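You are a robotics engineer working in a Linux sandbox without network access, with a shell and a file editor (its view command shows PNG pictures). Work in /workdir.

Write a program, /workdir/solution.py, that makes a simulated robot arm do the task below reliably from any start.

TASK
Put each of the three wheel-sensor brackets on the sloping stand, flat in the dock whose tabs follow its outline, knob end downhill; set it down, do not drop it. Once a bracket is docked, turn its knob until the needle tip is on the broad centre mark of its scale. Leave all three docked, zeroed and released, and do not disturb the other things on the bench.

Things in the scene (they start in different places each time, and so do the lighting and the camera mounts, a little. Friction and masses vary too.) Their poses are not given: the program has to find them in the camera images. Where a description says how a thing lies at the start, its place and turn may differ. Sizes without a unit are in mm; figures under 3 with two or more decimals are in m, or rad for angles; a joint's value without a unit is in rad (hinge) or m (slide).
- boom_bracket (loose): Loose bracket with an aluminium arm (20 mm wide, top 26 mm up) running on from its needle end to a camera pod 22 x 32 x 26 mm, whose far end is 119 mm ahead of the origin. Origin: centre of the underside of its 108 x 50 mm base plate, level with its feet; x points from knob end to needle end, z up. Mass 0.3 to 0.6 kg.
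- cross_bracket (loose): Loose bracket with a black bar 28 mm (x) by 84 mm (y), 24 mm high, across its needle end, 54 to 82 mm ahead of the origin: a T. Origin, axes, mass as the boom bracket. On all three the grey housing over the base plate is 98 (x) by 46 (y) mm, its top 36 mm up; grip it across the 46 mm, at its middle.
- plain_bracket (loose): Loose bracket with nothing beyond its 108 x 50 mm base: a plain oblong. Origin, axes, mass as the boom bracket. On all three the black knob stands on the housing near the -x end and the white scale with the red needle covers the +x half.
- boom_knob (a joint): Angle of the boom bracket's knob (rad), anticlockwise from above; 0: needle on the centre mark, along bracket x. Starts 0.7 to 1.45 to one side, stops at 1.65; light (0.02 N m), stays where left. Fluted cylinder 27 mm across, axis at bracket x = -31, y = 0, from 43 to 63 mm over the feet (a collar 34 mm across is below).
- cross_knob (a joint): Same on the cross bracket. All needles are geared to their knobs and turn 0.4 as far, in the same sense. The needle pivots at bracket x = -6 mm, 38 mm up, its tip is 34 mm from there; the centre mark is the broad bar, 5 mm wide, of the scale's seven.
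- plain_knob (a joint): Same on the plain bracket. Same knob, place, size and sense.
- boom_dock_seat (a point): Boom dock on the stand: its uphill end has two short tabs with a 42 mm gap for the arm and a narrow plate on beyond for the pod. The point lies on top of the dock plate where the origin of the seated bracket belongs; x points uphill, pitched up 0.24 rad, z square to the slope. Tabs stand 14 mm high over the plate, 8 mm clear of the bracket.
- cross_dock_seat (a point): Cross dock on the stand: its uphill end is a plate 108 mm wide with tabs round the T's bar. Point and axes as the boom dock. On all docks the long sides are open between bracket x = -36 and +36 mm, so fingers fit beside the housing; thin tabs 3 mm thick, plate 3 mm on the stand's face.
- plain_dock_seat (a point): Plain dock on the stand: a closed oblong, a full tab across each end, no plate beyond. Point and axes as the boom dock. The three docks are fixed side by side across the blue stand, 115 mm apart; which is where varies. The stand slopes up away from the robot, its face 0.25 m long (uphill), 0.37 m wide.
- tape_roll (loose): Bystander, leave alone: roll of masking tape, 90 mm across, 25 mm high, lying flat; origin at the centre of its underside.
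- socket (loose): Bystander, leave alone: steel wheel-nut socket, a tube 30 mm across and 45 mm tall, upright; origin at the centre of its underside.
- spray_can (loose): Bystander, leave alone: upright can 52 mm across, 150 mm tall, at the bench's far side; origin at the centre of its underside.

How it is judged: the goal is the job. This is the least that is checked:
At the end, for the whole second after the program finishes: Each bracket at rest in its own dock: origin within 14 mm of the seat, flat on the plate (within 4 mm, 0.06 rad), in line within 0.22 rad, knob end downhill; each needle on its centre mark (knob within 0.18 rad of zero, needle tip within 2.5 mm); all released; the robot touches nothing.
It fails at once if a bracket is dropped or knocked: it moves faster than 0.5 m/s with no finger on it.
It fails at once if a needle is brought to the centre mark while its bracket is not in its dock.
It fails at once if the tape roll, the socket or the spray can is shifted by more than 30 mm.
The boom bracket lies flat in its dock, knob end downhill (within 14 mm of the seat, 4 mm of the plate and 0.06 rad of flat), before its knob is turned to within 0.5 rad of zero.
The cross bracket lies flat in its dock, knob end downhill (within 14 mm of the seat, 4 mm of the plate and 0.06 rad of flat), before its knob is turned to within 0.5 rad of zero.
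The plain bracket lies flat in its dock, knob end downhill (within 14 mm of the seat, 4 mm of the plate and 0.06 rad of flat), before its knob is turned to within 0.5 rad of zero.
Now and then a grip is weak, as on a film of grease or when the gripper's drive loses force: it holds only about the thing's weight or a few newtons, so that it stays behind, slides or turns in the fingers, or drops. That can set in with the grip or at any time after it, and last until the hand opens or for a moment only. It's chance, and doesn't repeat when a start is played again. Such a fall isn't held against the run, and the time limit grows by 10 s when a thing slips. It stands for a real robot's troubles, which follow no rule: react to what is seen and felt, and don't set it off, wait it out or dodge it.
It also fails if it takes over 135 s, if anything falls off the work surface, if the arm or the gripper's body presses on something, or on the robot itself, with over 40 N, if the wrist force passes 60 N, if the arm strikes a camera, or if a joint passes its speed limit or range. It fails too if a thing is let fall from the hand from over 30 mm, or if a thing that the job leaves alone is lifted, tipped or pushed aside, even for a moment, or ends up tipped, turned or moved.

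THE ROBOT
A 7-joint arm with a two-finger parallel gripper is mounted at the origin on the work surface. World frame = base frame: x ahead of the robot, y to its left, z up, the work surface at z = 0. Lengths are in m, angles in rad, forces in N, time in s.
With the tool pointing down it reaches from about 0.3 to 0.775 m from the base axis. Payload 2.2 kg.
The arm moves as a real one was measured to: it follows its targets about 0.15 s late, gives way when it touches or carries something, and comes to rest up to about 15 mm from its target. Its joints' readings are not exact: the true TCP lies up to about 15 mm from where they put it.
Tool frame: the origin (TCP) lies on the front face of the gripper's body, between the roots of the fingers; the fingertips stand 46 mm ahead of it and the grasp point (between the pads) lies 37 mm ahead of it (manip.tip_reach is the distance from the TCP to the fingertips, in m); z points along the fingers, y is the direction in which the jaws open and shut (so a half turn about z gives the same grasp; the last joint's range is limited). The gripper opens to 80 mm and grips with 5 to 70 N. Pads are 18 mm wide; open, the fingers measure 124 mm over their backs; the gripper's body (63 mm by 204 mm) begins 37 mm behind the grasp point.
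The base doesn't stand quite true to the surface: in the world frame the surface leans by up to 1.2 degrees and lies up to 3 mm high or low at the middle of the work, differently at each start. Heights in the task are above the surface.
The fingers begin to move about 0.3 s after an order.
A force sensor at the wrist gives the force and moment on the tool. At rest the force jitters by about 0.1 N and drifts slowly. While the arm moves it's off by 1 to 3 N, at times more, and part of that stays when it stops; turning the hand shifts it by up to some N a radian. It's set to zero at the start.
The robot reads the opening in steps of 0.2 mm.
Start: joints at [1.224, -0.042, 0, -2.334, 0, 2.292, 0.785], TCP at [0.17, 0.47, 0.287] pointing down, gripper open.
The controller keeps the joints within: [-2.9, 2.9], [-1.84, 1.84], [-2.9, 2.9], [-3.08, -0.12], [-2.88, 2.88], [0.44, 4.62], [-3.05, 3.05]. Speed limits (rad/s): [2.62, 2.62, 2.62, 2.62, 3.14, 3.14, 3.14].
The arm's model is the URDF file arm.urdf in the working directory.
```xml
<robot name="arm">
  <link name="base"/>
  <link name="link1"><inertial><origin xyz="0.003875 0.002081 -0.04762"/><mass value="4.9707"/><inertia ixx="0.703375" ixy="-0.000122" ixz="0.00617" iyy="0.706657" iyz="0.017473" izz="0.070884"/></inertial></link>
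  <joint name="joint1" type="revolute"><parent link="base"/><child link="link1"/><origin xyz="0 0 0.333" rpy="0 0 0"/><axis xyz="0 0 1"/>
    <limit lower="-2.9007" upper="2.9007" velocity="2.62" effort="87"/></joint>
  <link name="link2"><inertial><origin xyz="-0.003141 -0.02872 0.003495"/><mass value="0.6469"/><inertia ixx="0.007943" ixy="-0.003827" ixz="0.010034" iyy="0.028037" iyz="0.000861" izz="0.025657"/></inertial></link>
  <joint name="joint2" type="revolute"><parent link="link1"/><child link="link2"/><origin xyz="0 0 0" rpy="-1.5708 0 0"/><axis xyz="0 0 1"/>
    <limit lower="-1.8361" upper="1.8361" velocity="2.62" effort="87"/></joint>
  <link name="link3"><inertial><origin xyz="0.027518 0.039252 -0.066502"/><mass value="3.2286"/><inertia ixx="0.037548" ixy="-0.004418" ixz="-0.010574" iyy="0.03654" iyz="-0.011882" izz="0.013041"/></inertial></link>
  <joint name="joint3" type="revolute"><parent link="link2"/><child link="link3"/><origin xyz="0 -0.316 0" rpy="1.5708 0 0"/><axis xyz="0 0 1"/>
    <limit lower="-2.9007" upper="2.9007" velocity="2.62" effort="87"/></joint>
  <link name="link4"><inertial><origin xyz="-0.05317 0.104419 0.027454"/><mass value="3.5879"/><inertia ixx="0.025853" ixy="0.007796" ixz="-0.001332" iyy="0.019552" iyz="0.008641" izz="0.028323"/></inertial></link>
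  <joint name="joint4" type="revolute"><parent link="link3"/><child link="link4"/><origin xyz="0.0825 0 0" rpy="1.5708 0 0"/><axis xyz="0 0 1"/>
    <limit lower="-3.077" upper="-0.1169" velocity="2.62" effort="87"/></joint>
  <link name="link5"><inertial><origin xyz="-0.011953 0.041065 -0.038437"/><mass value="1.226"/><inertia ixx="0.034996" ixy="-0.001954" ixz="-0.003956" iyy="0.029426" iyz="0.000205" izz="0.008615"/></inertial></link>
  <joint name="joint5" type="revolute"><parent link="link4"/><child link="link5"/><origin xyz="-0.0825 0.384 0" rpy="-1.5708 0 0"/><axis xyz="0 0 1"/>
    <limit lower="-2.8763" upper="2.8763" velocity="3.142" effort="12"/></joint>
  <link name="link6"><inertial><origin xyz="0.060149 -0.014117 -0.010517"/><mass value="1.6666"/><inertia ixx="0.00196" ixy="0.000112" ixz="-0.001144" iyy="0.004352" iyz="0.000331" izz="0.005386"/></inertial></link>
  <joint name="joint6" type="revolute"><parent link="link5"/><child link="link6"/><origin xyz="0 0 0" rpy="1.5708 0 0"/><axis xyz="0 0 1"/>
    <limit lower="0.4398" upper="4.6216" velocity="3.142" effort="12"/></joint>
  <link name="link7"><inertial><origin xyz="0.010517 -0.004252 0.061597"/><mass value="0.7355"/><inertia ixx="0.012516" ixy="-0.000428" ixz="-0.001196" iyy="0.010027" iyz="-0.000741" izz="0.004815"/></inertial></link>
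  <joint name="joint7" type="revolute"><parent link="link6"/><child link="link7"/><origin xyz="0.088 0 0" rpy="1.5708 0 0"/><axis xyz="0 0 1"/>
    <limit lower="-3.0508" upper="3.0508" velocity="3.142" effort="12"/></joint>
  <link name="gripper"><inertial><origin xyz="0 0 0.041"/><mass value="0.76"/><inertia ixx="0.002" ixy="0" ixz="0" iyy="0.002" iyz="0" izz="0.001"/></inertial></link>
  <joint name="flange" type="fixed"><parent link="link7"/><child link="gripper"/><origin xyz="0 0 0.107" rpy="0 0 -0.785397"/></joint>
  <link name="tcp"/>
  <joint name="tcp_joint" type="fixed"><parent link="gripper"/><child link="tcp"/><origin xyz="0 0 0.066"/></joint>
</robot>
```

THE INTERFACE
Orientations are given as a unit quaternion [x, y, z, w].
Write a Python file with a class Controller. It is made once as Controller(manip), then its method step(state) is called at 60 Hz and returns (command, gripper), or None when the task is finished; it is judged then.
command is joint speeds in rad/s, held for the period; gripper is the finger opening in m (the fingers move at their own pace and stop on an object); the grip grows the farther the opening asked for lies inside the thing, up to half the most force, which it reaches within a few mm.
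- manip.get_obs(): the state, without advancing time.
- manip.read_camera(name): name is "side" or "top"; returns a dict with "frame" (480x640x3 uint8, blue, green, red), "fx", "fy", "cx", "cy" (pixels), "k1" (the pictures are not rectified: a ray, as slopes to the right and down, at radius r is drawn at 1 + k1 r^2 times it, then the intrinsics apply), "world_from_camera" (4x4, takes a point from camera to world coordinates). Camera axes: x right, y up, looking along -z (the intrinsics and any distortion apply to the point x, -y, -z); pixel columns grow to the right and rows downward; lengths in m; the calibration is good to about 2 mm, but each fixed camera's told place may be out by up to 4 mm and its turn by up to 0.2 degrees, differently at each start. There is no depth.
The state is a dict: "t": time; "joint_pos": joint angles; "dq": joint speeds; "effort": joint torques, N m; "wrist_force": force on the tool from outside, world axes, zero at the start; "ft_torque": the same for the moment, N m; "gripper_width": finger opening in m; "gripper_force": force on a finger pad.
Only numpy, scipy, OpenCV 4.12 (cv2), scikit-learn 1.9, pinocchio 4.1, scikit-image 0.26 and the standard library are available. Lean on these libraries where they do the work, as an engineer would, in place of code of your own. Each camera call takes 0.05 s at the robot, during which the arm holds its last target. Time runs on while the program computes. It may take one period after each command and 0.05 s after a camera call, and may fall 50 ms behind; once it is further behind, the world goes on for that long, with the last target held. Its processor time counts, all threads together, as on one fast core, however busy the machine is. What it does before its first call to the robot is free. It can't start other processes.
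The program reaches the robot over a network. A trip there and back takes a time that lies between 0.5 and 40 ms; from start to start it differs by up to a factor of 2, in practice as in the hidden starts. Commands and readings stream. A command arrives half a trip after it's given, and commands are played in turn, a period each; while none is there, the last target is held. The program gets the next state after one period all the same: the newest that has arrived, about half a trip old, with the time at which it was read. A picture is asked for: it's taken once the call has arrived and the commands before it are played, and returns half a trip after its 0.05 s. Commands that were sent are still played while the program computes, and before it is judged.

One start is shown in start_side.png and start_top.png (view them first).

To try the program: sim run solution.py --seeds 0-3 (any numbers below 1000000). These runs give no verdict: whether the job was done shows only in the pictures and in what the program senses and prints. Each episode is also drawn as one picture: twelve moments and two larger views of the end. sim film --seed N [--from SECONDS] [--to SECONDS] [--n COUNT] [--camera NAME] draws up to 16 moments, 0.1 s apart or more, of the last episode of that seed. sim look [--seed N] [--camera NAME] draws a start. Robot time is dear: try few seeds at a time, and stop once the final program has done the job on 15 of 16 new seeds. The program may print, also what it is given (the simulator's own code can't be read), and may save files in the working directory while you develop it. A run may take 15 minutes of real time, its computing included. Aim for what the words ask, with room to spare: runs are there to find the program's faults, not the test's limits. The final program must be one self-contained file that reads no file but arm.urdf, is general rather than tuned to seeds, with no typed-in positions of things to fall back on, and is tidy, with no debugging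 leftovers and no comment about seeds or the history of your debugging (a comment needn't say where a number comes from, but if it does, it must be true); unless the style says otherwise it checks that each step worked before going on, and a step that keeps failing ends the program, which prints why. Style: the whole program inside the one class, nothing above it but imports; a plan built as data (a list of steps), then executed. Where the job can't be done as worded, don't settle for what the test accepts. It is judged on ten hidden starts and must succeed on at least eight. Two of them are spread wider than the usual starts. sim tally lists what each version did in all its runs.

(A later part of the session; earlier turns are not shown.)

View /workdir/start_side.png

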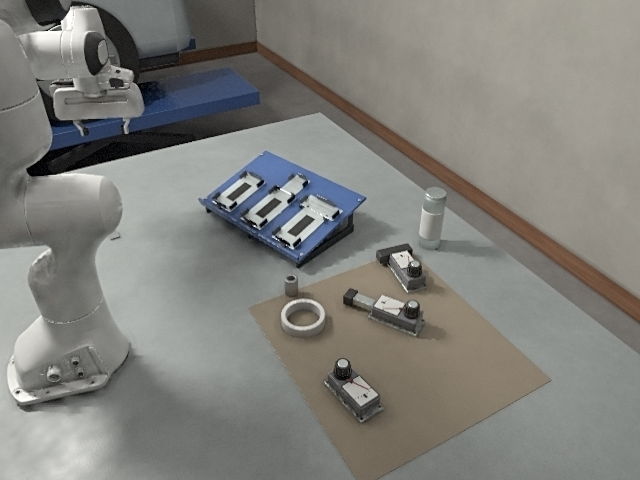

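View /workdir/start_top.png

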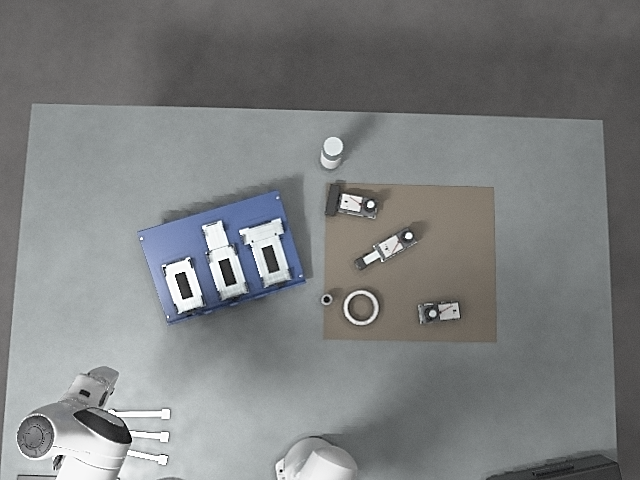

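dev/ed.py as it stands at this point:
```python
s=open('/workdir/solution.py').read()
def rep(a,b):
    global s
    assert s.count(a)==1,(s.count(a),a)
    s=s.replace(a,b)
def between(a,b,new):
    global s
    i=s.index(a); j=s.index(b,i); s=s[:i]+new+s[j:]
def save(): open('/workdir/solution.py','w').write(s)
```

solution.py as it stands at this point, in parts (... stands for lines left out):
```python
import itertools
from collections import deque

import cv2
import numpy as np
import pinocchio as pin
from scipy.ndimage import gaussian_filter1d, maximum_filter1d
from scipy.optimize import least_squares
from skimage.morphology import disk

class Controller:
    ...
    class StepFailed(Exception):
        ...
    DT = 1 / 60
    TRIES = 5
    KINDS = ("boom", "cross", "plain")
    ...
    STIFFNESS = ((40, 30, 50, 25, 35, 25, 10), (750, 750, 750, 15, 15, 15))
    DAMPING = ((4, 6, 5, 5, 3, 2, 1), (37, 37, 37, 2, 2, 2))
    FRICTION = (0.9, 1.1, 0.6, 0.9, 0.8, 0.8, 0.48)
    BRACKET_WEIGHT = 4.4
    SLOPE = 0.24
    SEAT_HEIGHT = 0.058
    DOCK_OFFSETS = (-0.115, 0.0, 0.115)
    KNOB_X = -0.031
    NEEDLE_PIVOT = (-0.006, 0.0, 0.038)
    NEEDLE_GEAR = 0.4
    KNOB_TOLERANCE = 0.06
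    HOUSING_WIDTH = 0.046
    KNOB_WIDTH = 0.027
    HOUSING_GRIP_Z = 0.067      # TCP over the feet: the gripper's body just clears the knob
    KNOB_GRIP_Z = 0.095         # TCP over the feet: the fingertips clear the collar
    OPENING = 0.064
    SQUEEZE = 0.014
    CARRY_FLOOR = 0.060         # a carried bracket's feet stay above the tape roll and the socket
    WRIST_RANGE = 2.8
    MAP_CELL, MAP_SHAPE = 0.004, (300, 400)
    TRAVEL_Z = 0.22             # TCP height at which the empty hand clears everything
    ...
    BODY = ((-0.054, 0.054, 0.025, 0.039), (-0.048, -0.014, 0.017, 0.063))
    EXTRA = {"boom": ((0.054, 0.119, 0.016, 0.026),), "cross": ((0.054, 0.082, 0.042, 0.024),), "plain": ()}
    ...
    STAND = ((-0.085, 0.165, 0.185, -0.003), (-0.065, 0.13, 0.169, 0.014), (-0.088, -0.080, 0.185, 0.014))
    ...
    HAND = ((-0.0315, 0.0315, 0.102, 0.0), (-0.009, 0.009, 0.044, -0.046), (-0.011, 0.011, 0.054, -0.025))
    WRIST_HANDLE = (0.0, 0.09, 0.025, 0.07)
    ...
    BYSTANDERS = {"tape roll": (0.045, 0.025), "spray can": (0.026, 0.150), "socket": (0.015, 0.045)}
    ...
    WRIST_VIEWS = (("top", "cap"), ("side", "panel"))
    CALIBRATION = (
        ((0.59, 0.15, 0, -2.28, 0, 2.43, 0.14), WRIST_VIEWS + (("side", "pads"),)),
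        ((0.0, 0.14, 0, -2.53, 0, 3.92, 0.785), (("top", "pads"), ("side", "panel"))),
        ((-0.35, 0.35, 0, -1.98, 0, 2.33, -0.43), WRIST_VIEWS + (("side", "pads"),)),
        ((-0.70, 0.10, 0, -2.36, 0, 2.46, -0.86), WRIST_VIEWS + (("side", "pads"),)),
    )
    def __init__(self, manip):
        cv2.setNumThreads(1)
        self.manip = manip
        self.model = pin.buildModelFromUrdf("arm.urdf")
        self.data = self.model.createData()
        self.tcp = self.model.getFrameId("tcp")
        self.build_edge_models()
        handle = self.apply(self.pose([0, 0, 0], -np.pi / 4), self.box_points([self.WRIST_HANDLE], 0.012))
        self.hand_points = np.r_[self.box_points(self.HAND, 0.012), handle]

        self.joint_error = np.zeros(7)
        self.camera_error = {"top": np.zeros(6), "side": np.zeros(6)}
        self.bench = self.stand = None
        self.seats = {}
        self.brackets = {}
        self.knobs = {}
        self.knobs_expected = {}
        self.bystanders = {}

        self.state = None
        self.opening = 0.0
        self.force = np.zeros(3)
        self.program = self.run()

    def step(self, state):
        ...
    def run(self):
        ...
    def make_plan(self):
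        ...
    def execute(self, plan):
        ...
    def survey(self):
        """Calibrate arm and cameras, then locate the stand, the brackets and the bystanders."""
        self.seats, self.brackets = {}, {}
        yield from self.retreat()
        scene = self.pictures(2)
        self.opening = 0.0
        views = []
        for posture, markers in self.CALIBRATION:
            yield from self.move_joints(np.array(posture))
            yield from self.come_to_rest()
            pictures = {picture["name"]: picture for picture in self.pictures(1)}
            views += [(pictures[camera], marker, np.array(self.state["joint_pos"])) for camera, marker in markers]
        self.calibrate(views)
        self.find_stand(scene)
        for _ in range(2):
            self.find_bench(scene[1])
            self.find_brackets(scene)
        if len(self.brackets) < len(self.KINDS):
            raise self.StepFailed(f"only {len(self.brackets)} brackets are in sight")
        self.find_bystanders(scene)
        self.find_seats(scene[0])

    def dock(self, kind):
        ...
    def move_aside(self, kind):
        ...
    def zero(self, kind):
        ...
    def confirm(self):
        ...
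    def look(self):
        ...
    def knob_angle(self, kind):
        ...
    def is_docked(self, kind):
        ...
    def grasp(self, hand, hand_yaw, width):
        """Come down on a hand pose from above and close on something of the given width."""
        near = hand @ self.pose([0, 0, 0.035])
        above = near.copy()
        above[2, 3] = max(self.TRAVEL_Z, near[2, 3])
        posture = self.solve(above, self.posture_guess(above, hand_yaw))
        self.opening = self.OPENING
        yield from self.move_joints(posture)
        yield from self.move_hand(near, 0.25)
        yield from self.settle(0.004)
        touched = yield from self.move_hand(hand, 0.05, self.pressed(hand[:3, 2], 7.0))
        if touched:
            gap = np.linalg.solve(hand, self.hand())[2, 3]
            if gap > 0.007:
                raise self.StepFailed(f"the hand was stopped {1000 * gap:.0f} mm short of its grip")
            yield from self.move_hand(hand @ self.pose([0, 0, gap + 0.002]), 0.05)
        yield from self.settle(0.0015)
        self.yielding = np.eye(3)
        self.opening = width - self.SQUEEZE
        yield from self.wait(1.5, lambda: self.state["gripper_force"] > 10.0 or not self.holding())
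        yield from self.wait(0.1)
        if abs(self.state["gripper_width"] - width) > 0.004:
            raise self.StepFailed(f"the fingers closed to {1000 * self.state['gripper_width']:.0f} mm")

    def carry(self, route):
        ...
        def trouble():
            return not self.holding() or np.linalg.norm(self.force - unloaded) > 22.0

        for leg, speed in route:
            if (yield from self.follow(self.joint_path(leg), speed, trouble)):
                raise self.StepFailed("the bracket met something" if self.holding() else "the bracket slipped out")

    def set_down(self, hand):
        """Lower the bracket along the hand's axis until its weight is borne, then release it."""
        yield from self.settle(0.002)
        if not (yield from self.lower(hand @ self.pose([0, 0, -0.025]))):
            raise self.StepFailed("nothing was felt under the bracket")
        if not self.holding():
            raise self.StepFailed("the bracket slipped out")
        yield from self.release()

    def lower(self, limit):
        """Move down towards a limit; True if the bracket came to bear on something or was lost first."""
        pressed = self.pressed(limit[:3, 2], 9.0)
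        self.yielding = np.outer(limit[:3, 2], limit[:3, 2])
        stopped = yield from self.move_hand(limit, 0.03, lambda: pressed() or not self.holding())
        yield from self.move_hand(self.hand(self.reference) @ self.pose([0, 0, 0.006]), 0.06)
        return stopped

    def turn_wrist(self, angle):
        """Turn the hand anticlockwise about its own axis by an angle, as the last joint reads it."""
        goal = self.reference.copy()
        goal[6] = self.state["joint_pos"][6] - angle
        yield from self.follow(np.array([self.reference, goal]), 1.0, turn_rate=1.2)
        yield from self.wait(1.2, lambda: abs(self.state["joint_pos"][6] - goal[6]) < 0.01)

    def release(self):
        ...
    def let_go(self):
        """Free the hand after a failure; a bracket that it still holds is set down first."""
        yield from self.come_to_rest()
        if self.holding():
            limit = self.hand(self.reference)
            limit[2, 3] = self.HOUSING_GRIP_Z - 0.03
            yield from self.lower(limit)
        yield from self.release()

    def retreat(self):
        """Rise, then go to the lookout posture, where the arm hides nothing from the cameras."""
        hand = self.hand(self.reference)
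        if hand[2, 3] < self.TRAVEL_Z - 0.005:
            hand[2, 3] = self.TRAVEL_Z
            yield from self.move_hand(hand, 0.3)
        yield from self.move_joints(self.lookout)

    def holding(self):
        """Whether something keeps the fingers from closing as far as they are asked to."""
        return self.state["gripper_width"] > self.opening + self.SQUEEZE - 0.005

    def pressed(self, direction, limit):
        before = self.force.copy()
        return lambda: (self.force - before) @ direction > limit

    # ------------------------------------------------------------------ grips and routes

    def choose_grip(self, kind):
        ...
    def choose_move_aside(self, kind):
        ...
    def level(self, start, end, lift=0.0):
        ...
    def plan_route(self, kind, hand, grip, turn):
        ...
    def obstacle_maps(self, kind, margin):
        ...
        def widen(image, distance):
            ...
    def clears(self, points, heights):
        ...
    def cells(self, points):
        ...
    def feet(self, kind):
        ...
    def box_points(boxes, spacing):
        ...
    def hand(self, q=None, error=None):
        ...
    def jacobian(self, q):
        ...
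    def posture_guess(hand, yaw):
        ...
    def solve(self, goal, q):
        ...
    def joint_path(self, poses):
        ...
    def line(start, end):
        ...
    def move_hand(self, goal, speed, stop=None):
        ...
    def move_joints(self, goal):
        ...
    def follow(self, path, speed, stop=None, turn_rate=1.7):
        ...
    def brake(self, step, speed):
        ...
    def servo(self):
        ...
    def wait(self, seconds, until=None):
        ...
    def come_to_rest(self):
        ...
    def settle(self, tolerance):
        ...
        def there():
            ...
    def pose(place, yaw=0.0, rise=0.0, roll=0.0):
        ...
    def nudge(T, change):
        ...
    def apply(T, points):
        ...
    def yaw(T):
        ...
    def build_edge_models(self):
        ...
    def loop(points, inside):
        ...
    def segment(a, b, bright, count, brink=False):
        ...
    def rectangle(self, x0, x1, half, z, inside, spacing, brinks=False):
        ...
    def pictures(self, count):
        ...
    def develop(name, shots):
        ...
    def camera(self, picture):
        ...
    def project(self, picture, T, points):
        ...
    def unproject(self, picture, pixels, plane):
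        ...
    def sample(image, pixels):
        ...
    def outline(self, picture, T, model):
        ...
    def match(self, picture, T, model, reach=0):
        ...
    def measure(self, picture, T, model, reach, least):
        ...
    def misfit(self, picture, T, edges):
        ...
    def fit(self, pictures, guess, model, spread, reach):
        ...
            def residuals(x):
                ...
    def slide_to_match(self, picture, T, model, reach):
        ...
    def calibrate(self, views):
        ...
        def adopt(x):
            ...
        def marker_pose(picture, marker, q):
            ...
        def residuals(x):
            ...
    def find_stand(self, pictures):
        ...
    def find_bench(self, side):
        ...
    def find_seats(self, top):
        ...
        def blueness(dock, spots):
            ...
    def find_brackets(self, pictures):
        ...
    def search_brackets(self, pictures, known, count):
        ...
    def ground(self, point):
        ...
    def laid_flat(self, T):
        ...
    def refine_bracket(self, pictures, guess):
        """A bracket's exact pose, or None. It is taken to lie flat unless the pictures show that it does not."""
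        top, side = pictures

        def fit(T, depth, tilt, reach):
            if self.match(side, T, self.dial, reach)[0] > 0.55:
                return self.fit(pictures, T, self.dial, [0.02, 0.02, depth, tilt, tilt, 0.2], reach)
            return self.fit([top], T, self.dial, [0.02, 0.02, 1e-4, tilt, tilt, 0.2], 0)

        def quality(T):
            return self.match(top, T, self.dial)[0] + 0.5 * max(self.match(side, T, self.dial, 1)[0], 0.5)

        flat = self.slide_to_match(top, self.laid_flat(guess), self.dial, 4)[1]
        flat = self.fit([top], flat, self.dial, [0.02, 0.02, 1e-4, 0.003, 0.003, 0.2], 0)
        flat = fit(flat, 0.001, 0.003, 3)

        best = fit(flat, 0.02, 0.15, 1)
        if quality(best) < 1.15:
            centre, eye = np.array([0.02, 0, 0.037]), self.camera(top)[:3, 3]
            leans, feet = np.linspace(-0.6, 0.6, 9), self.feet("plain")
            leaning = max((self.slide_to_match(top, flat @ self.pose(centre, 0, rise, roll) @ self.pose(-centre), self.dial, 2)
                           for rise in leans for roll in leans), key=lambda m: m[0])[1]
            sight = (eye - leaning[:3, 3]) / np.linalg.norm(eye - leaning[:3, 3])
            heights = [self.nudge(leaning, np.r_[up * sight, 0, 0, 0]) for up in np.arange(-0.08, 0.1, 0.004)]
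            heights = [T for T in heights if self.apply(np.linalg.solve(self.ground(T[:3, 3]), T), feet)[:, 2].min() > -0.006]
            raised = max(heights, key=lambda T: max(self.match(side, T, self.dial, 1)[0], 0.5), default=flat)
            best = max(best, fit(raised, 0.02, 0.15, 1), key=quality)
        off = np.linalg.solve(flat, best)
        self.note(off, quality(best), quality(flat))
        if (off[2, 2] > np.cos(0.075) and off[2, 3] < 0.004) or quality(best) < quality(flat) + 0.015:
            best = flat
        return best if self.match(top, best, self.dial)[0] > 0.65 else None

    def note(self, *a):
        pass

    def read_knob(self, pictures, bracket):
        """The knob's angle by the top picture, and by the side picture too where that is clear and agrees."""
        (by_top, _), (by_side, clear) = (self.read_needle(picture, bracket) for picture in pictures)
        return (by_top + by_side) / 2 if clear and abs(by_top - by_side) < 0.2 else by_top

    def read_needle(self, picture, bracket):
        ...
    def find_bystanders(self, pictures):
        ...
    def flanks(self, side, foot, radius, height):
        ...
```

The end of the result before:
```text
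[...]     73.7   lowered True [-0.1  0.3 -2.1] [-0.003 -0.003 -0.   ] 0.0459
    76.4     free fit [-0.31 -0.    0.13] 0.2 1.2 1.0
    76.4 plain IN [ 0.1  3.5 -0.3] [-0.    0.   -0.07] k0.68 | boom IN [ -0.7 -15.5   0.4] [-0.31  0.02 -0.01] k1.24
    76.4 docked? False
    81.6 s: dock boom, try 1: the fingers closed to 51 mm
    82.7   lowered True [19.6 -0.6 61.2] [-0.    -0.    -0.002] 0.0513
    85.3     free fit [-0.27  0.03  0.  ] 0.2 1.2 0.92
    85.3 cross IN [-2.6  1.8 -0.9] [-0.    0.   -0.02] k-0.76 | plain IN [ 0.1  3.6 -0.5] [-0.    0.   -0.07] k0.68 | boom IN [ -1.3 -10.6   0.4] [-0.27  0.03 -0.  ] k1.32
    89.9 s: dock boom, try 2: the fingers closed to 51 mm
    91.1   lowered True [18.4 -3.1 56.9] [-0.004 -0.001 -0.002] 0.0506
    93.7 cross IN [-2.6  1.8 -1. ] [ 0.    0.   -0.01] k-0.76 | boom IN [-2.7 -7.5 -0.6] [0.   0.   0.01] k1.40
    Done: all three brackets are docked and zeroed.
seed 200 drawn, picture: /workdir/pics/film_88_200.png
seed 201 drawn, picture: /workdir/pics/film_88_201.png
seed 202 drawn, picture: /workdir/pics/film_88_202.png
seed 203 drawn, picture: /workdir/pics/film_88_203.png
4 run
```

```bash
cd /workdir; python - <<'E'
import pickle,glob,cv2,numpy as np
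R=pickle.load(open(glob.glob('runs/*907893607273*')[0],'rb'))
a,b=R['pics'][-2][2][0]['frame'],R['pics'][-1][2][0]['frame']
cv2.imwrite('pics/a.png',np.hstack([cv2.resize(a[190:330,130:290],None,fx=6,fy=6,interpolation=2),cv2.resize(b[130:270,180:340],None,fx=6,fy=6,interpolation=2)]))
E
```

View /workdir/pics/a.png

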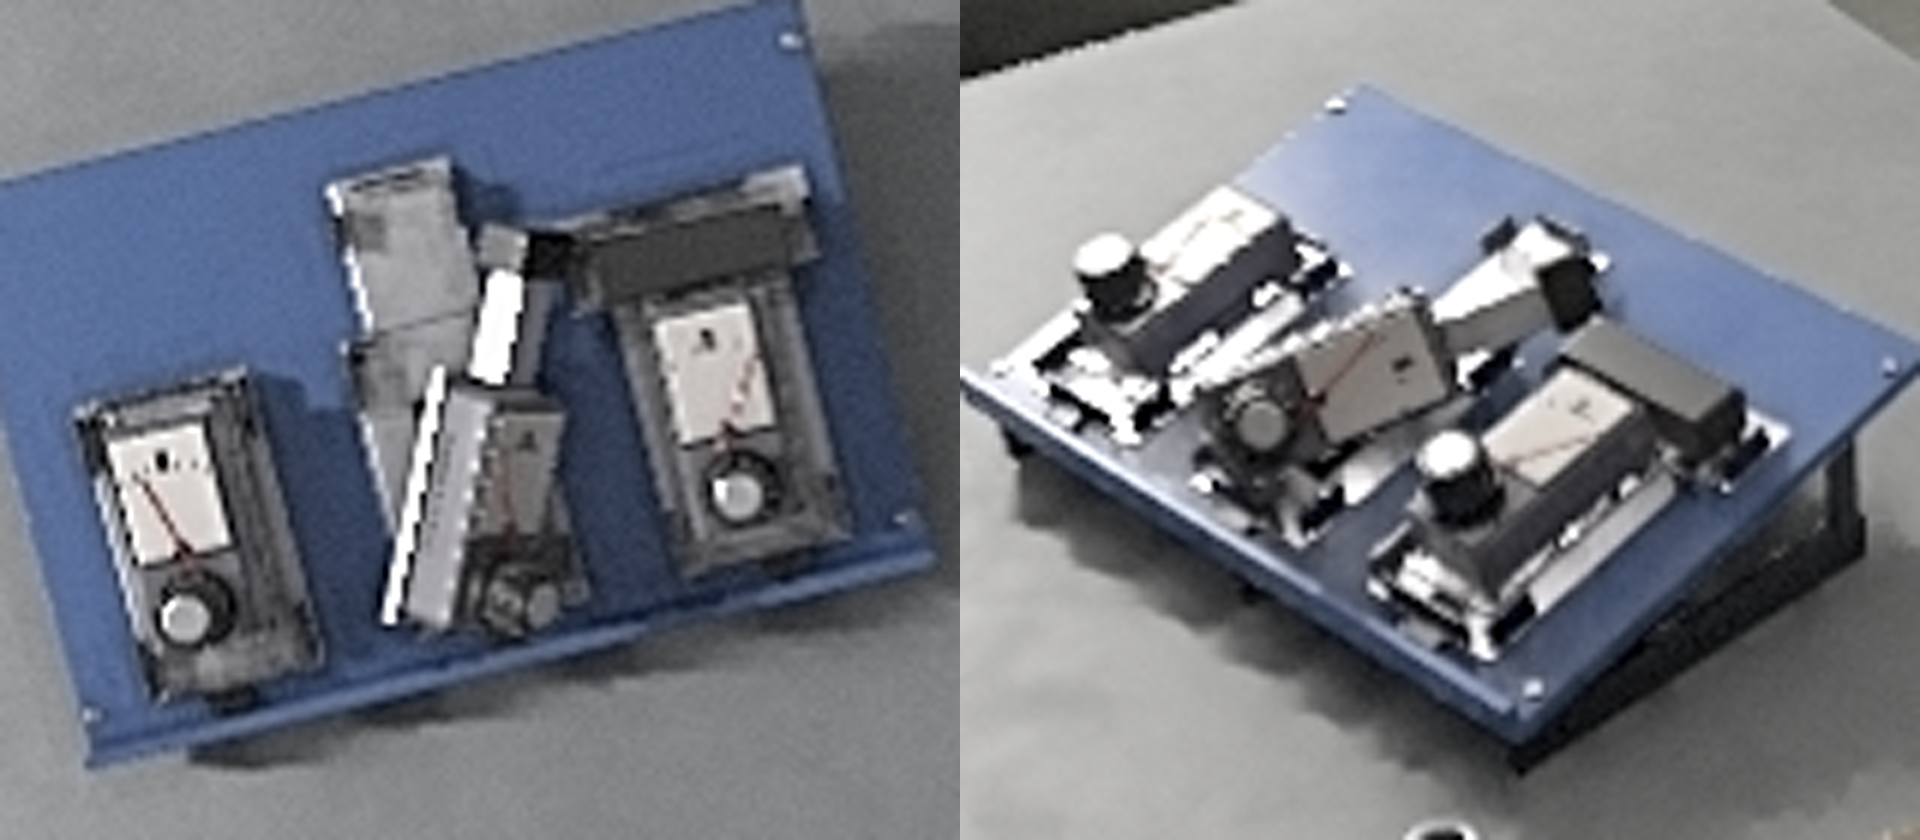

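```bash
cd /workdir/dev; python - <<'E'
from ed import *
between("    def note(self","    def read_knob","")
rep("        self.note(off, quality(best), quality(flat))\n","")
between("    def holding(self)","    def pressed",'''    def holding(self):
        return self.opening < self.held_width < self.state["gripper_width"] + 0.005

''')
rep("        self.opening = width - self.SQUEEZE\n","        self.opening, self.held_width = width - self.SQUEEZE, width\n")
rep("        self.opening = 0.0\n        self.force","        self.opening = self.held_width = 0.0\n        self.force")
between("    def set_down","    def lower",'''    def set_down(self, hand):
        """Lower the bracket along the hand's axis until its weight is borne, then release it.

        One that touches early has turned in the fingers or met a tab: a loosened grip lets it settle first.
        """
        limit = hand @ self.pose([0, 0, -0.025])
        yield from self.settle(0.002)
        yield from self.lower(limit)
        if self.holding() and np.linalg.solve(hand, self.hand())[2, 3] > 0.007:
            self.opening = self.held_width - 0.0005
            yield from self.wait(0.45)
            yield from self.lower(limit)
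        if not self.holding():
            raise self.StepFailed("the bracket slipped out")
        yield from self.release()

''')
between("    def lower","    def turn_wrist",'''    def lower(self, limit):
        """Move towards a limit until the bracket bears on something or is lost, then ease the pressure."""
        pressed = self.pressed(limit[:3, 2], 9.0)
        self.yielding = np.outer(limit[:3, 2], limit[:3, 2])
        if not (yield from self.move_hand(limit, 0.03, lambda: pressed() or not self.holding())):
            raise self.StepFailed("nothing was felt under the bracket")
        yield from self.move_hand(self.hand(self.reference) @ self.pose([0, 0, 0.006]), 0.06)

''')
rep('''            yield from self.lower(limit)
        yield from self.release()

    def retreat''','''            with suppress(self.StepFailed):
                yield from self.lower(limit)
        yield from self.release()

    def retreat''')
rep("from collections import deque\n","from collections import deque\nfrom contextlib import suppress\n")
save()
E
cd ..; sed -n 1,420p solution.py; python - <<'E'
import numpy as np
from solution import Controller
C=Controller(None); L=np.array([1.224,-0.042,0,-2.334,0,2.292,0.785]); P=[L]+[np.array(p) for p,_ in C.CALIBRATION]
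tip=lambda a,b: round(min(C.apply(C.hand(q),C.hand_points)[:,2].min() for q in np.linspace(a,b,30)),3)
print([tip(a,b) for a,b in zip(P,P[1:])])
for x,y in ((.75,0),(.33,0),(.7,-.25),(.76,-.1)):
    h=C.pose([x,y,.22]); q=C.solve(h,C.posture_guess(h,0)); print(q.round(2),tip(P[-1],q),tip(L,q))
E
```

```text
import itertools
from collections import deque
from contextlib import suppress

import cv2
import numpy as np
import pinocchio as pin
from scipy.ndimage import gaussian_filter1d, maximum_filter1d
from scipy.optimize import least_squares
from skimage.morphology import disk


class Controller:
    """Docks three wheel-sensor brackets on the sloping stand and zeroes their needles.

    The arm first shows its wrist and finger pads to both cameras, which gives the errors of
    the joint readings and of the camera mounts. Things are then located by fitting models of
    their edges to both pictures. Every step of the plan is checked and tried again if it fails.

    Poses are 4x4 matrices. A "hand pose" has the TCP as its origin and z pointing back up the
    hand, so that it is parallel to the frame of the bracket it holds.
    """

    class StepFailed(Exception):
        """A step did not have its effect; it may be tried again."""

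    DT = 1 / 60
    TRIES = 5
    KINDS = ("boom", "cross", "plain")

    # How the arm gives way: (in the joints, at the tool), and the joints' friction.
    STIFFNESS = ((40, 30, 50, 25, 35, 25, 10), (750, 750, 750, 15, 15, 15))
    DAMPING = ((4, 6, 5, 5, 3, 2, 1), (37, 37, 37, 2, 2, 2))
    FRICTION = (0.9, 1.1, 0.6, 0.9, 0.8, 0.8, 0.48)
    BRACKET_WEIGHT = 4.4

    SLOPE = 0.24
    SEAT_HEIGHT = 0.058
    DOCK_OFFSETS = (-0.115, 0.0, 0.115)
    KNOB_X = -0.031
    NEEDLE_PIVOT = (-0.006, 0.0, 0.038)
    NEEDLE_GEAR = 0.4
    KNOB_TOLERANCE = 0.06
    HOUSING_WIDTH = 0.046
    KNOB_WIDTH = 0.027
    HOUSING_GRIP_Z = 0.067      # TCP over the feet: the gripper's body just clears the knob
    KNOB_GRIP_Z = 0.095         # TCP over the feet: the fingertips clear the collar
    OPENING = 0.064
    SQUEEZE = 0.014
    CARRY_FLOOR = 0.060         # a carried bracket's feet stay above the tape roll and the socket
    WRIST_RANGE = 2.8
    MAP_CELL, MAP_SHAPE = 0.004, (300, 400)
    TRAVEL_Z = 0.22             # TCP height at which the empty hand clears everything

    # Boxes (x from, x to, half width, top) that make up each bracket.
    BODY = ((-0.054, 0.054, 0.025, 0.039), (-0.048, -0.014, 0.017, 0.063))
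    EXTRA = {"boom": ((0.054, 0.119, 0.016, 0.026),), "cross": ((0.054, 0.082, 0.042, 0.024),), "plain": ()}
    # The stand's face, its docks' tabs and its lip, from the middle seat.
    STAND = ((-0.085, 0.165, 0.185, -0.003), (-0.065, 0.13, 0.169, 0.014), (-0.088, -0.080, 0.185, 0.014))
    # Undersides, in the hand frame: the gripper's body, the open fingers, and the handle that juts from the wrist.
    HAND = ((-0.0315, 0.0315, 0.102, 0.0), (-0.009, 0.009, 0.044, -0.046), (-0.011, 0.011, 0.054, -0.025))
    WRIST_HANDLE = (0.0, 0.09, 0.025, 0.07)
    # Bystanders: radius, height.
    BYSTANDERS = {"tape roll": (0.045, 0.025), "spray can": (0.026, 0.150), "socket": (0.015, 0.045)}

    # Arm postures for the hand-eye calibration, and the markers that each camera sees in them.
    WRIST_VIEWS = (("top", "cap"), ("side", "panel"))
    CALIBRATION = (
        ((0.59, 0.15, 0, -2.28, 0, 2.43, 0.14), WRIST_VIEWS + (("side", "pads"),)),
        ((0.0, 0.14, 0, -2.53, 0, 3.92, 0.785), (("top", "pads"), ("side", "panel"))),
        ((-0.35, 0.35, 0, -1.98, 0, 2.33, -0.43), WRIST_VIEWS + (("side", "pads"),)),
        ((-0.70, 0.10, 0, -2.36, 0, 2.46, -0.86), WRIST_VIEWS + (("side", "pads"),)),
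    )

    def __init__(self, manip):
        cv2.setNumThreads(1)
        self.manip = manip
        self.model = pin.buildModelFromUrdf("arm.urdf")
        self.data = self.model.createData()
        self.tcp = self.model.getFrameId("tcp")
        self.build_edge_models()
        handle = self.apply(self.pose([0, 0, 0], -np.pi / 4), self.box_points([self.WRIST_HANDLE], 0.012))
        self.hand_points = np.r_[self.box_points(self.HAND, 0.012), handle]

        self.joint_error = np.zeros(7)
        self.camera_error = {"top": np.zeros(6), "side": np.zeros(6)}
        self.bench = self.stand = None
        self.seats = {}
        self.brackets = {}
        self.knobs = {}
        self.knobs_expected = {}
        self.bystanders = {}

        self.state = None
        self.opening = self.held_width = 0.0
        self.force = np.zeros(3)
        self.program = self.run()

    def step(self, state):
        self.state = state
        self.force += 0.3 * (np.asarray(state["wrist_force"]) - self.force)
        speeds = next(self.program, None)
        return None if speeds is None else (speeds, self.opening)

    # ------------------------------------------------------------------ the plan

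    def run(self):
        self.lookout = np.array(self.state["joint_pos"])
        self.reference, self.target = self.lookout.copy(), self.lookout.copy()
        self.smooth, self.recent = self.lookout.copy(), deque([self.lookout] * 7, 7)
        self.velocity, self.drag, self.lead, self.trim = np.zeros((4, 7))
        self.load = 0.0
        self.yielding = np.zeros((3, 3))
        if (yield from self.execute([(self.survey,)])) and (yield from self.execute(self.make_plan())):
            print("Done: all three brackets are docked and zeroed.")

    def make_plan(self):
        """Brackets that are free to grip and near the stand go first, which clears the way for the others."""
        order = sorted(self.KINDS, key=lambda kind: (
            self.choose_grip(kind) is None, np.linalg.norm(self.brackets[kind][:2, 3] - self.stand[:2, 3])))
        return ([(self.dock, kind) for kind in order]
                + [(self.zero, kind) for kind in order]
                + [(self.confirm,)])

    def execute(self, plan):
        for action, *args in plan:
            name = " ".join([action.__name__, *args])
            for attempt in range(1, self.TRIES + 1):
                try:
                    if attempt > 1 and self.seats:
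                        yield from self.look()
                    yield from action(*args)
                    break
                except self.StepFailed as failure:
                    reason = str(failure)
                print(f"{self.state['t']:.1f} s: {name}, try {attempt}: {reason}")
                yield from self.let_go()
            else:
                print(f"Stopping, '{name}' keeps failing: {reason}")
                yield from self.retreat()
                return False
        return True

    # ------------------------------------------------------------------ the steps

    def survey(self):
        """Calibrate arm and cameras, then locate the stand, the brackets and the bystanders."""
        self.seats, self.brackets = {}, {}
        yield from self.retreat()
        scene = self.pictures(2)
        self.opening = 0.0
        views = []
        for posture, markers in self.CALIBRATION:
            yield from self.move_joints(np.array(posture))
            yield from self.come_to_rest()
            pictures = {picture["name"]: picture for picture in self.pictures(1)}
            views += [(pictures[camera], marker, np.array(self.state["joint_pos"])) for camera, marker in markers]
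        self.calibrate(views)
        self.find_stand(scene)
        for _ in range(2):
            self.find_bench(scene[1])
            self.find_brackets(scene)
        if len(self.brackets) < len(self.KINDS):
            raise self.StepFailed(f"only {len(self.brackets)} brackets are in sight")
        self.find_bystanders(scene)
        self.find_seats(scene[0])

    def dock(self, kind):
        """Carry a bracket to its dock and see that it lies there."""
        if kind not in self.brackets:
            raise self.StepFailed("the bracket is not in sight, or not the right way up")
        if self.is_docked(kind):
            return
        if self.choose_grip(kind) is None:
            yield from self.move_aside(kind)
        hand, grip, hand_yaw, turn = self.choose_grip(kind)
        route = self.plan_route(kind, hand, grip, turn)
        self.knobs_expected[kind] = self.knobs[kind]
        yield from self.grasp(hand, hand_yaw, self.HOUSING_WIDTH)
        yield from self.carry(route)
        yield from self.set_down(self.seats[kind] @ grip)
        self.brackets[kind] = self.seats[kind]
        yield from self.look()
        if not self.is_docked(kind):
            raise self.StepFailed("the bracket does not lie flat in its dock")

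    def move_aside(self, kind):
        """Where the hand does not fit across the housing, lift the bracket by its knob to a free spot.

        The hand does not turn, and moves so gently that the knob's friction keeps its setting.
        """
        grip, hand_yaw, place = self.choose_move_aside(kind)
        start, end = self.brackets[kind] @ grip, place @ grip
        stops = [start, *self.level(start, end, 0.018), end @ self.pose([0, 0, 0.018])]
        yield from self.grasp(start, hand_yaw, self.KNOB_WIDTH)
        yield from self.carry([(self.line(a, b), 0.04) for a, b in itertools.pairwise(stops)])
        yield from self.set_down(end)
        self.brackets[kind] = place
        yield from self.look()
        if kind not in self.brackets or self.choose_grip(kind) is None:
            raise self.StepFailed("the hand still has no room at the bracket")

    def zero(self, kind):
        """Turn a docked bracket's knob by what its needle shows, and read the needle again."""
        yield from self.dock(kind)
        angle = self.knob_angle(kind)
        if abs(angle) <= self.KNOB_TOLERANCE:
            return
        hand = self.brackets[kind] @ self.pose([self.KNOB_X, 0, self.KNOB_GRIP_Z], angle / 2)
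        yield from self.grasp(hand, self.yaw(hand), self.KNOB_WIDTH)
        yield from self.turn_wrist(-angle)
        self.knobs_expected[kind] = 0.0
        yield from self.release()
        yield from self.look()
        if not self.is_docked(kind):
            raise self.StepFailed("the bracket has left its dock")
        if abs(self.knob_angle(kind)) > self.KNOB_TOLERANCE:
            raise self.StepFailed(f"the knob still stands at {self.knobs[kind]:.2f} rad")

    def confirm(self):
        """Put right whatever the latest pictures show to have been upset by a later step."""
        for kind in self.KINDS:
            if not self.is_docked(kind) or abs(self.knob_angle(kind)) > 1.3 * self.KNOB_TOLERANCE:
                yield from self.zero(kind)

    def look(self):
        yield from self.retreat()
        self.find_brackets(self.pictures(2))

    def knob_angle(self, kind):
        """The needle is under a pixel wide, so a reading is averaged with what was expected, if they agree."""
        seen = self.knobs[kind]
        expected = self.knobs_expected.get(kind, seen)
        return (seen + expected) / 2 if abs(seen - expected) < 0.26 else seen

    def is_docked(self, kind):
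        if kind not in self.brackets:
            return False
        inside = np.linalg.solve(self.seats[kind], self.brackets[kind])
        shift = np.abs(self.apply(inside, self.feet(kind)) - self.feet(kind)).max(0)
        return max(shift[:2]) < 0.0105 and shift[2] < 0.004

    # ------------------------------------------------------------------ handling

    def grasp(self, hand, hand_yaw, width):
        """Come down on a hand pose from above and close on something of the given width."""
        near = hand @ self.pose([0, 0, 0.035])
        above = near.copy()
        above[2, 3] = max(self.TRAVEL_Z, near[2, 3])
        posture = self.solve(above, self.posture_guess(above, hand_yaw))
        self.opening = self.OPENING
        yield from self.move_joints(posture)
        yield from self.move_hand(near, 0.25)
        yield from self.settle(0.004)
        touched = yield from self.move_hand(hand, 0.05, self.pressed(hand[:3, 2], 7.0))
        if touched:
            gap = np.linalg.solve(hand, self.hand())[2, 3]
            if gap > 0.007:
                raise self.StepFailed(f"the hand was stopped {1000 * gap:.0f} mm short of its grip")
            yield from self.move_hand(hand @ self.pose([0, 0, gap + 0.002]), 0.05)
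        yield from self.settle(0.0015)
        self.yielding = np.eye(3)
        self.opening, self.held_width = width - self.SQUEEZE, width
        yield from self.wait(1.5, lambda: self.state["gripper_force"] > 10.0 or not self.holding())
        yield from self.wait(0.1)
        if abs(self.state["gripper_width"] - width) > 0.004:
            raise self.StepFailed(f"the fingers closed to {1000 * self.state['gripper_width']:.0f} mm")

    def carry(self, route):
        """Lift the bracket and take it along the route, stopping if it is lost or meets something."""
        self.yielding, self.load = np.zeros((3, 3)), self.BRACKET_WEIGHT
        unloaded = self.force.copy()

        def trouble():
            return not self.holding() or np.linalg.norm(self.force - unloaded) > 22.0

        for leg, speed in route:
            if (yield from self.follow(self.joint_path(leg), speed, trouble)):
                raise self.StepFailed("the bracket met something" if self.holding() else "the bracket slipped out")

    def set_down(self, hand):
        """Lower the bracket along the hand's axis until its weight is borne, then release it.

        One that touches early has turned in the fingers or met a tab: a loosened grip lets it settle first.
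        """
        limit = hand @ self.pose([0, 0, -0.025])
        yield from self.settle(0.002)
        yield from self.lower(limit)
        if self.holding() and np.linalg.solve(hand, self.hand())[2, 3] > 0.007:
            self.opening = self.held_width - 0.0005
            yield from self.wait(0.45)
            yield from self.lower(limit)
        if not self.holding():
            raise self.StepFailed("the bracket slipped out")
        yield from self.release()

    def lower(self, limit):
        """Move towards a limit until the bracket bears on something or is lost, then ease the pressure."""
        pressed = self.pressed(limit[:3, 2], 9.0)
        self.yielding = np.outer(limit[:3, 2], limit[:3, 2])
        if not (yield from self.move_hand(limit, 0.03, lambda: pressed() or not self.holding())):
            raise self.StepFailed("nothing was felt under the bracket")
        yield from self.move_hand(self.hand(self.reference) @ self.pose([0, 0, 0.006]), 0.06)

    def turn_wrist(self, angle):
        """Turn the hand anticlockwise about its own axis by an angle, as the last joint reads it."""
        goal = self.reference.copy()
        goal[6] = self.state["joint_pos"][6] - angle
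        yield from self.follow(np.array([self.reference, goal]), 1.0, turn_rate=1.2)
        yield from self.wait(1.2, lambda: abs(self.state["joint_pos"][6] - goal[6]) < 0.01)

    def release(self):
        self.opening = self.OPENING
        yield from self.wait(1.5, lambda: self.state["gripper_width"] > self.OPENING - 0.004)
        self.yielding, self.load = np.zeros((3, 3)), 0.0
        yield from self.move_hand(self.hand(self.reference) @ self.pose([0, 0, 0.035]), 0.15)

    def let_go(self):
        """Free the hand after a failure; a bracket that it still holds is set down first."""
        yield from self.come_to_rest()
        if self.holding():
            limit = self.hand(self.reference)
            limit[2, 3] = self.HOUSING_GRIP_Z - 0.03
            with suppress(self.StepFailed):
                yield from self.lower(limit)
        yield from self.release()

    def retreat(self):
        """Rise, then go to the lookout posture, where the arm hides nothing from the cameras."""
        hand = self.hand(self.reference)
        if hand[2, 3] < self.TRAVEL_Z - 0.005:
            hand[2, 3] = self.TRAVEL_Z
            yield from self.move_hand(hand, 0.3)
        yield from self.move_joints(self.lookout)

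    def holding(self):
        return self.opening < self.held_width < self.state["gripper_width"] + 0.005

    def pressed(self, direction, limit):
        before = self.force.copy()
        return lambda: (self.force - before) @ direction > limit

    # ------------------------------------------------------------------ grips and routes

    def choose_grip(self, kind):
        """The hand's pose on the housing, its yaw and its turn on the way to the dock; None if it has no room.

        Gripping off the middle or higher up makes room; so does a hand that leans less than the bracket,
        which the closing fingers then stand straight.
        """
        bracket, seat = self.brackets[kind], self.seats[kind]
        tight, roomy = (self.obstacle_maps(kind, margin)[0] for margin in (0.008, 0.016))
        lean = pin.rpy.matrixToRpy(self.ground(bracket[:3, 3])[:3, :3].T @ bracket[:3, :3])[0]
        options = []
        for flip, shift, rise, righting in itertools.product(
                (0, np.pi), (0, -0.006, 0.006, -0.012, 0.012), (0, 0.003), (0, 0.5, 1)):
            grip = self.pose([shift, 0, self.HOUSING_GRIP_Z + rise], flip)
            hand = bracket @ self.pose([0, 0, 0.03], roll=-righting * lean) @ self.pose([0, 0, -0.03]) @ grip
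            points = self.apply(hand, self.hand_points)
            if not self.clears(points, tight):
                continue
            cost = 1000 * abs(shift) + 3000 * rise + 10 * righting + 10 * (not self.clears(points, roomy))
            for start, end in itertools.product(*(self.yaw(T) + flip + 2 * np.pi * np.arange(-1, 2) for T in (bracket, seat))):
                first, last = self.posture_guess(bracket, start)[6], self.posture_guess(seat, end)[6]
                if max(abs(first), abs(last)) < self.WRIST_RANGE:
                    travel = abs(first - self.lookout[6]) + 2 * abs(last - first) + abs(last - self.lookout[6])
                    options.append((cost + travel, hand, grip, start, end - start))
        return min(options, key=lambda option: option[0])[1:] if options else None

    def choose_move_aside(self, kind):
        """A grip on the knob, its yaw, and the nearest place, with a clear way to it, where the housing can be gripped."""
        bracket, feet = self.brackets[kind], self.feet(kind) + [0, 0, 0.016]
        tight, roomy = (self.obstacle_maps(kind, margin)[0] for margin in (0.008, 0.02))
        options = []
        for heading, distance in itertools.product(np.arange(16) * np.pi / 8, (0.03, 0.05, 0.07, 0.10, 0.13, 0.17)):
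            place = self.laid_flat(self.nudge(bracket, distance * np.array([np.cos(heading), np.sin(heading), 0, 0, 0, 0])))
            if not (0.38 < np.linalg.norm(place[:2, 3]) < 0.72 and self.clears(self.apply(place, feet), roomy)
                    and self.clears(self.apply(place, self.hand_points + [0, 0, self.HOUSING_GRIP_Z]), roomy)):
                continue
            way = self.line(*self.level(bracket, place))
            swept = np.array([self.apply(T, feet) for T in way[1:]])
            if not self.clears(swept, tight):
                continue
            cost = 10 * distance + 0.5 * (not self.clears(swept[1:], roomy))
            for turn in np.arange(-36, 37) * np.pi / 12:
                wrist = self.posture_guess(bracket, self.yaw(bracket) + turn)[6]
                if abs(wrist) < self.WRIST_RANGE and abs(np.sin(turn)) > 0.45:
                    grip = self.pose([self.KNOB_X, 0, self.KNOB_GRIP_Z], turn)
                    swept_hand = np.array([self.apply(T @ grip, self.hand_points) for T in [bracket, *way[::2], place]])
                    if self.clears(swept_hand, tight):
                        options.append((cost + 2 * (1 - abs(np.sin(turn))) + 0.05 * abs(wrist - self.lookout[6])
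                                        + 0.7 * (not self.clears(swept_hand, roomy)), grip, self.yaw(bracket) + turn, place))
        if not options:
            raise self.StepFailed("the hand has no room at the bracket")
        return min(options, key=lambda option: option[0])[1:]

    def level(self, start, end, lift=0.0):
        """Two poses raised to the height of the higher one, plus a lift."""
        height = max(start[2, 3], end[2, 3]) + lift
        return [self.nudge(T, np.array([0, 0, height - T[2, 3], 0, 0, 0])) for T in (start, end)]

    def plan_route(self, kind, hand, grip, turn):
        """Legs (hand poses, speed) to just above the dock: low, and not over other things if it can be helped."""
        start, goal = hand @ np.linalg.inv(grip), self.seats[kind] @ self.pose([0, 0, 0.032])
        heights, risks = self.obstacle_maps(kind, 0.02)
        heights = np.maximum(heights + 0.018, self.CARRY_FLOOR)
        feet = self.feet(kind)
        solid = np.r_[feet, self.apply(grip, self.hand_points)]
        s = np.linspace(0, 1, 41)[:, None]
        first, last = (pin.rpy.matrixToRpy(T[:3, :3]) for T in (start, goal))
        last[2] = first[2] + turn
        turns = np.array([pin.rpy.rpyToMatrix(angles) for angles in first + s * (last - first)])
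        chord = goal[:3, 3] - start[:3, 3]
        options = []
        for bow in np.linspace(-0.5, 0.5, 11):
            places = start[:3, 3] + s * chord + bow * np.sin(np.pi * s) * np.cross([0, 0, 1], chord)
            points = solid @ turns.transpose(0, 2, 1) + places[:, None]
            cells = self.cells(points)
            needed = places[:, 2] + (heights[cells] - points[..., 2]).max(1)
            needed = np.maximum(needed, np.maximum(places[:, 2], start[2, 3] + 0.03))
[np.float64(0.177), np.float64(0.177), np.float64(0.178), np.float64(0.174)]
[ 0.    0.79  0.   -1.26 -0.    2.05  0.79] 0.174 0.174
[-0.   -0.41 -0.   -2.92 -0.    2.52  0.79] 0.174 0.174
[-0.34  0.77  0.   -1.3  -0.    2.07  0.44] 0.174 0.174
[-0.13  0.87  0.   -1.12 -0.    1.99  0.65] 0.174 0.174
```

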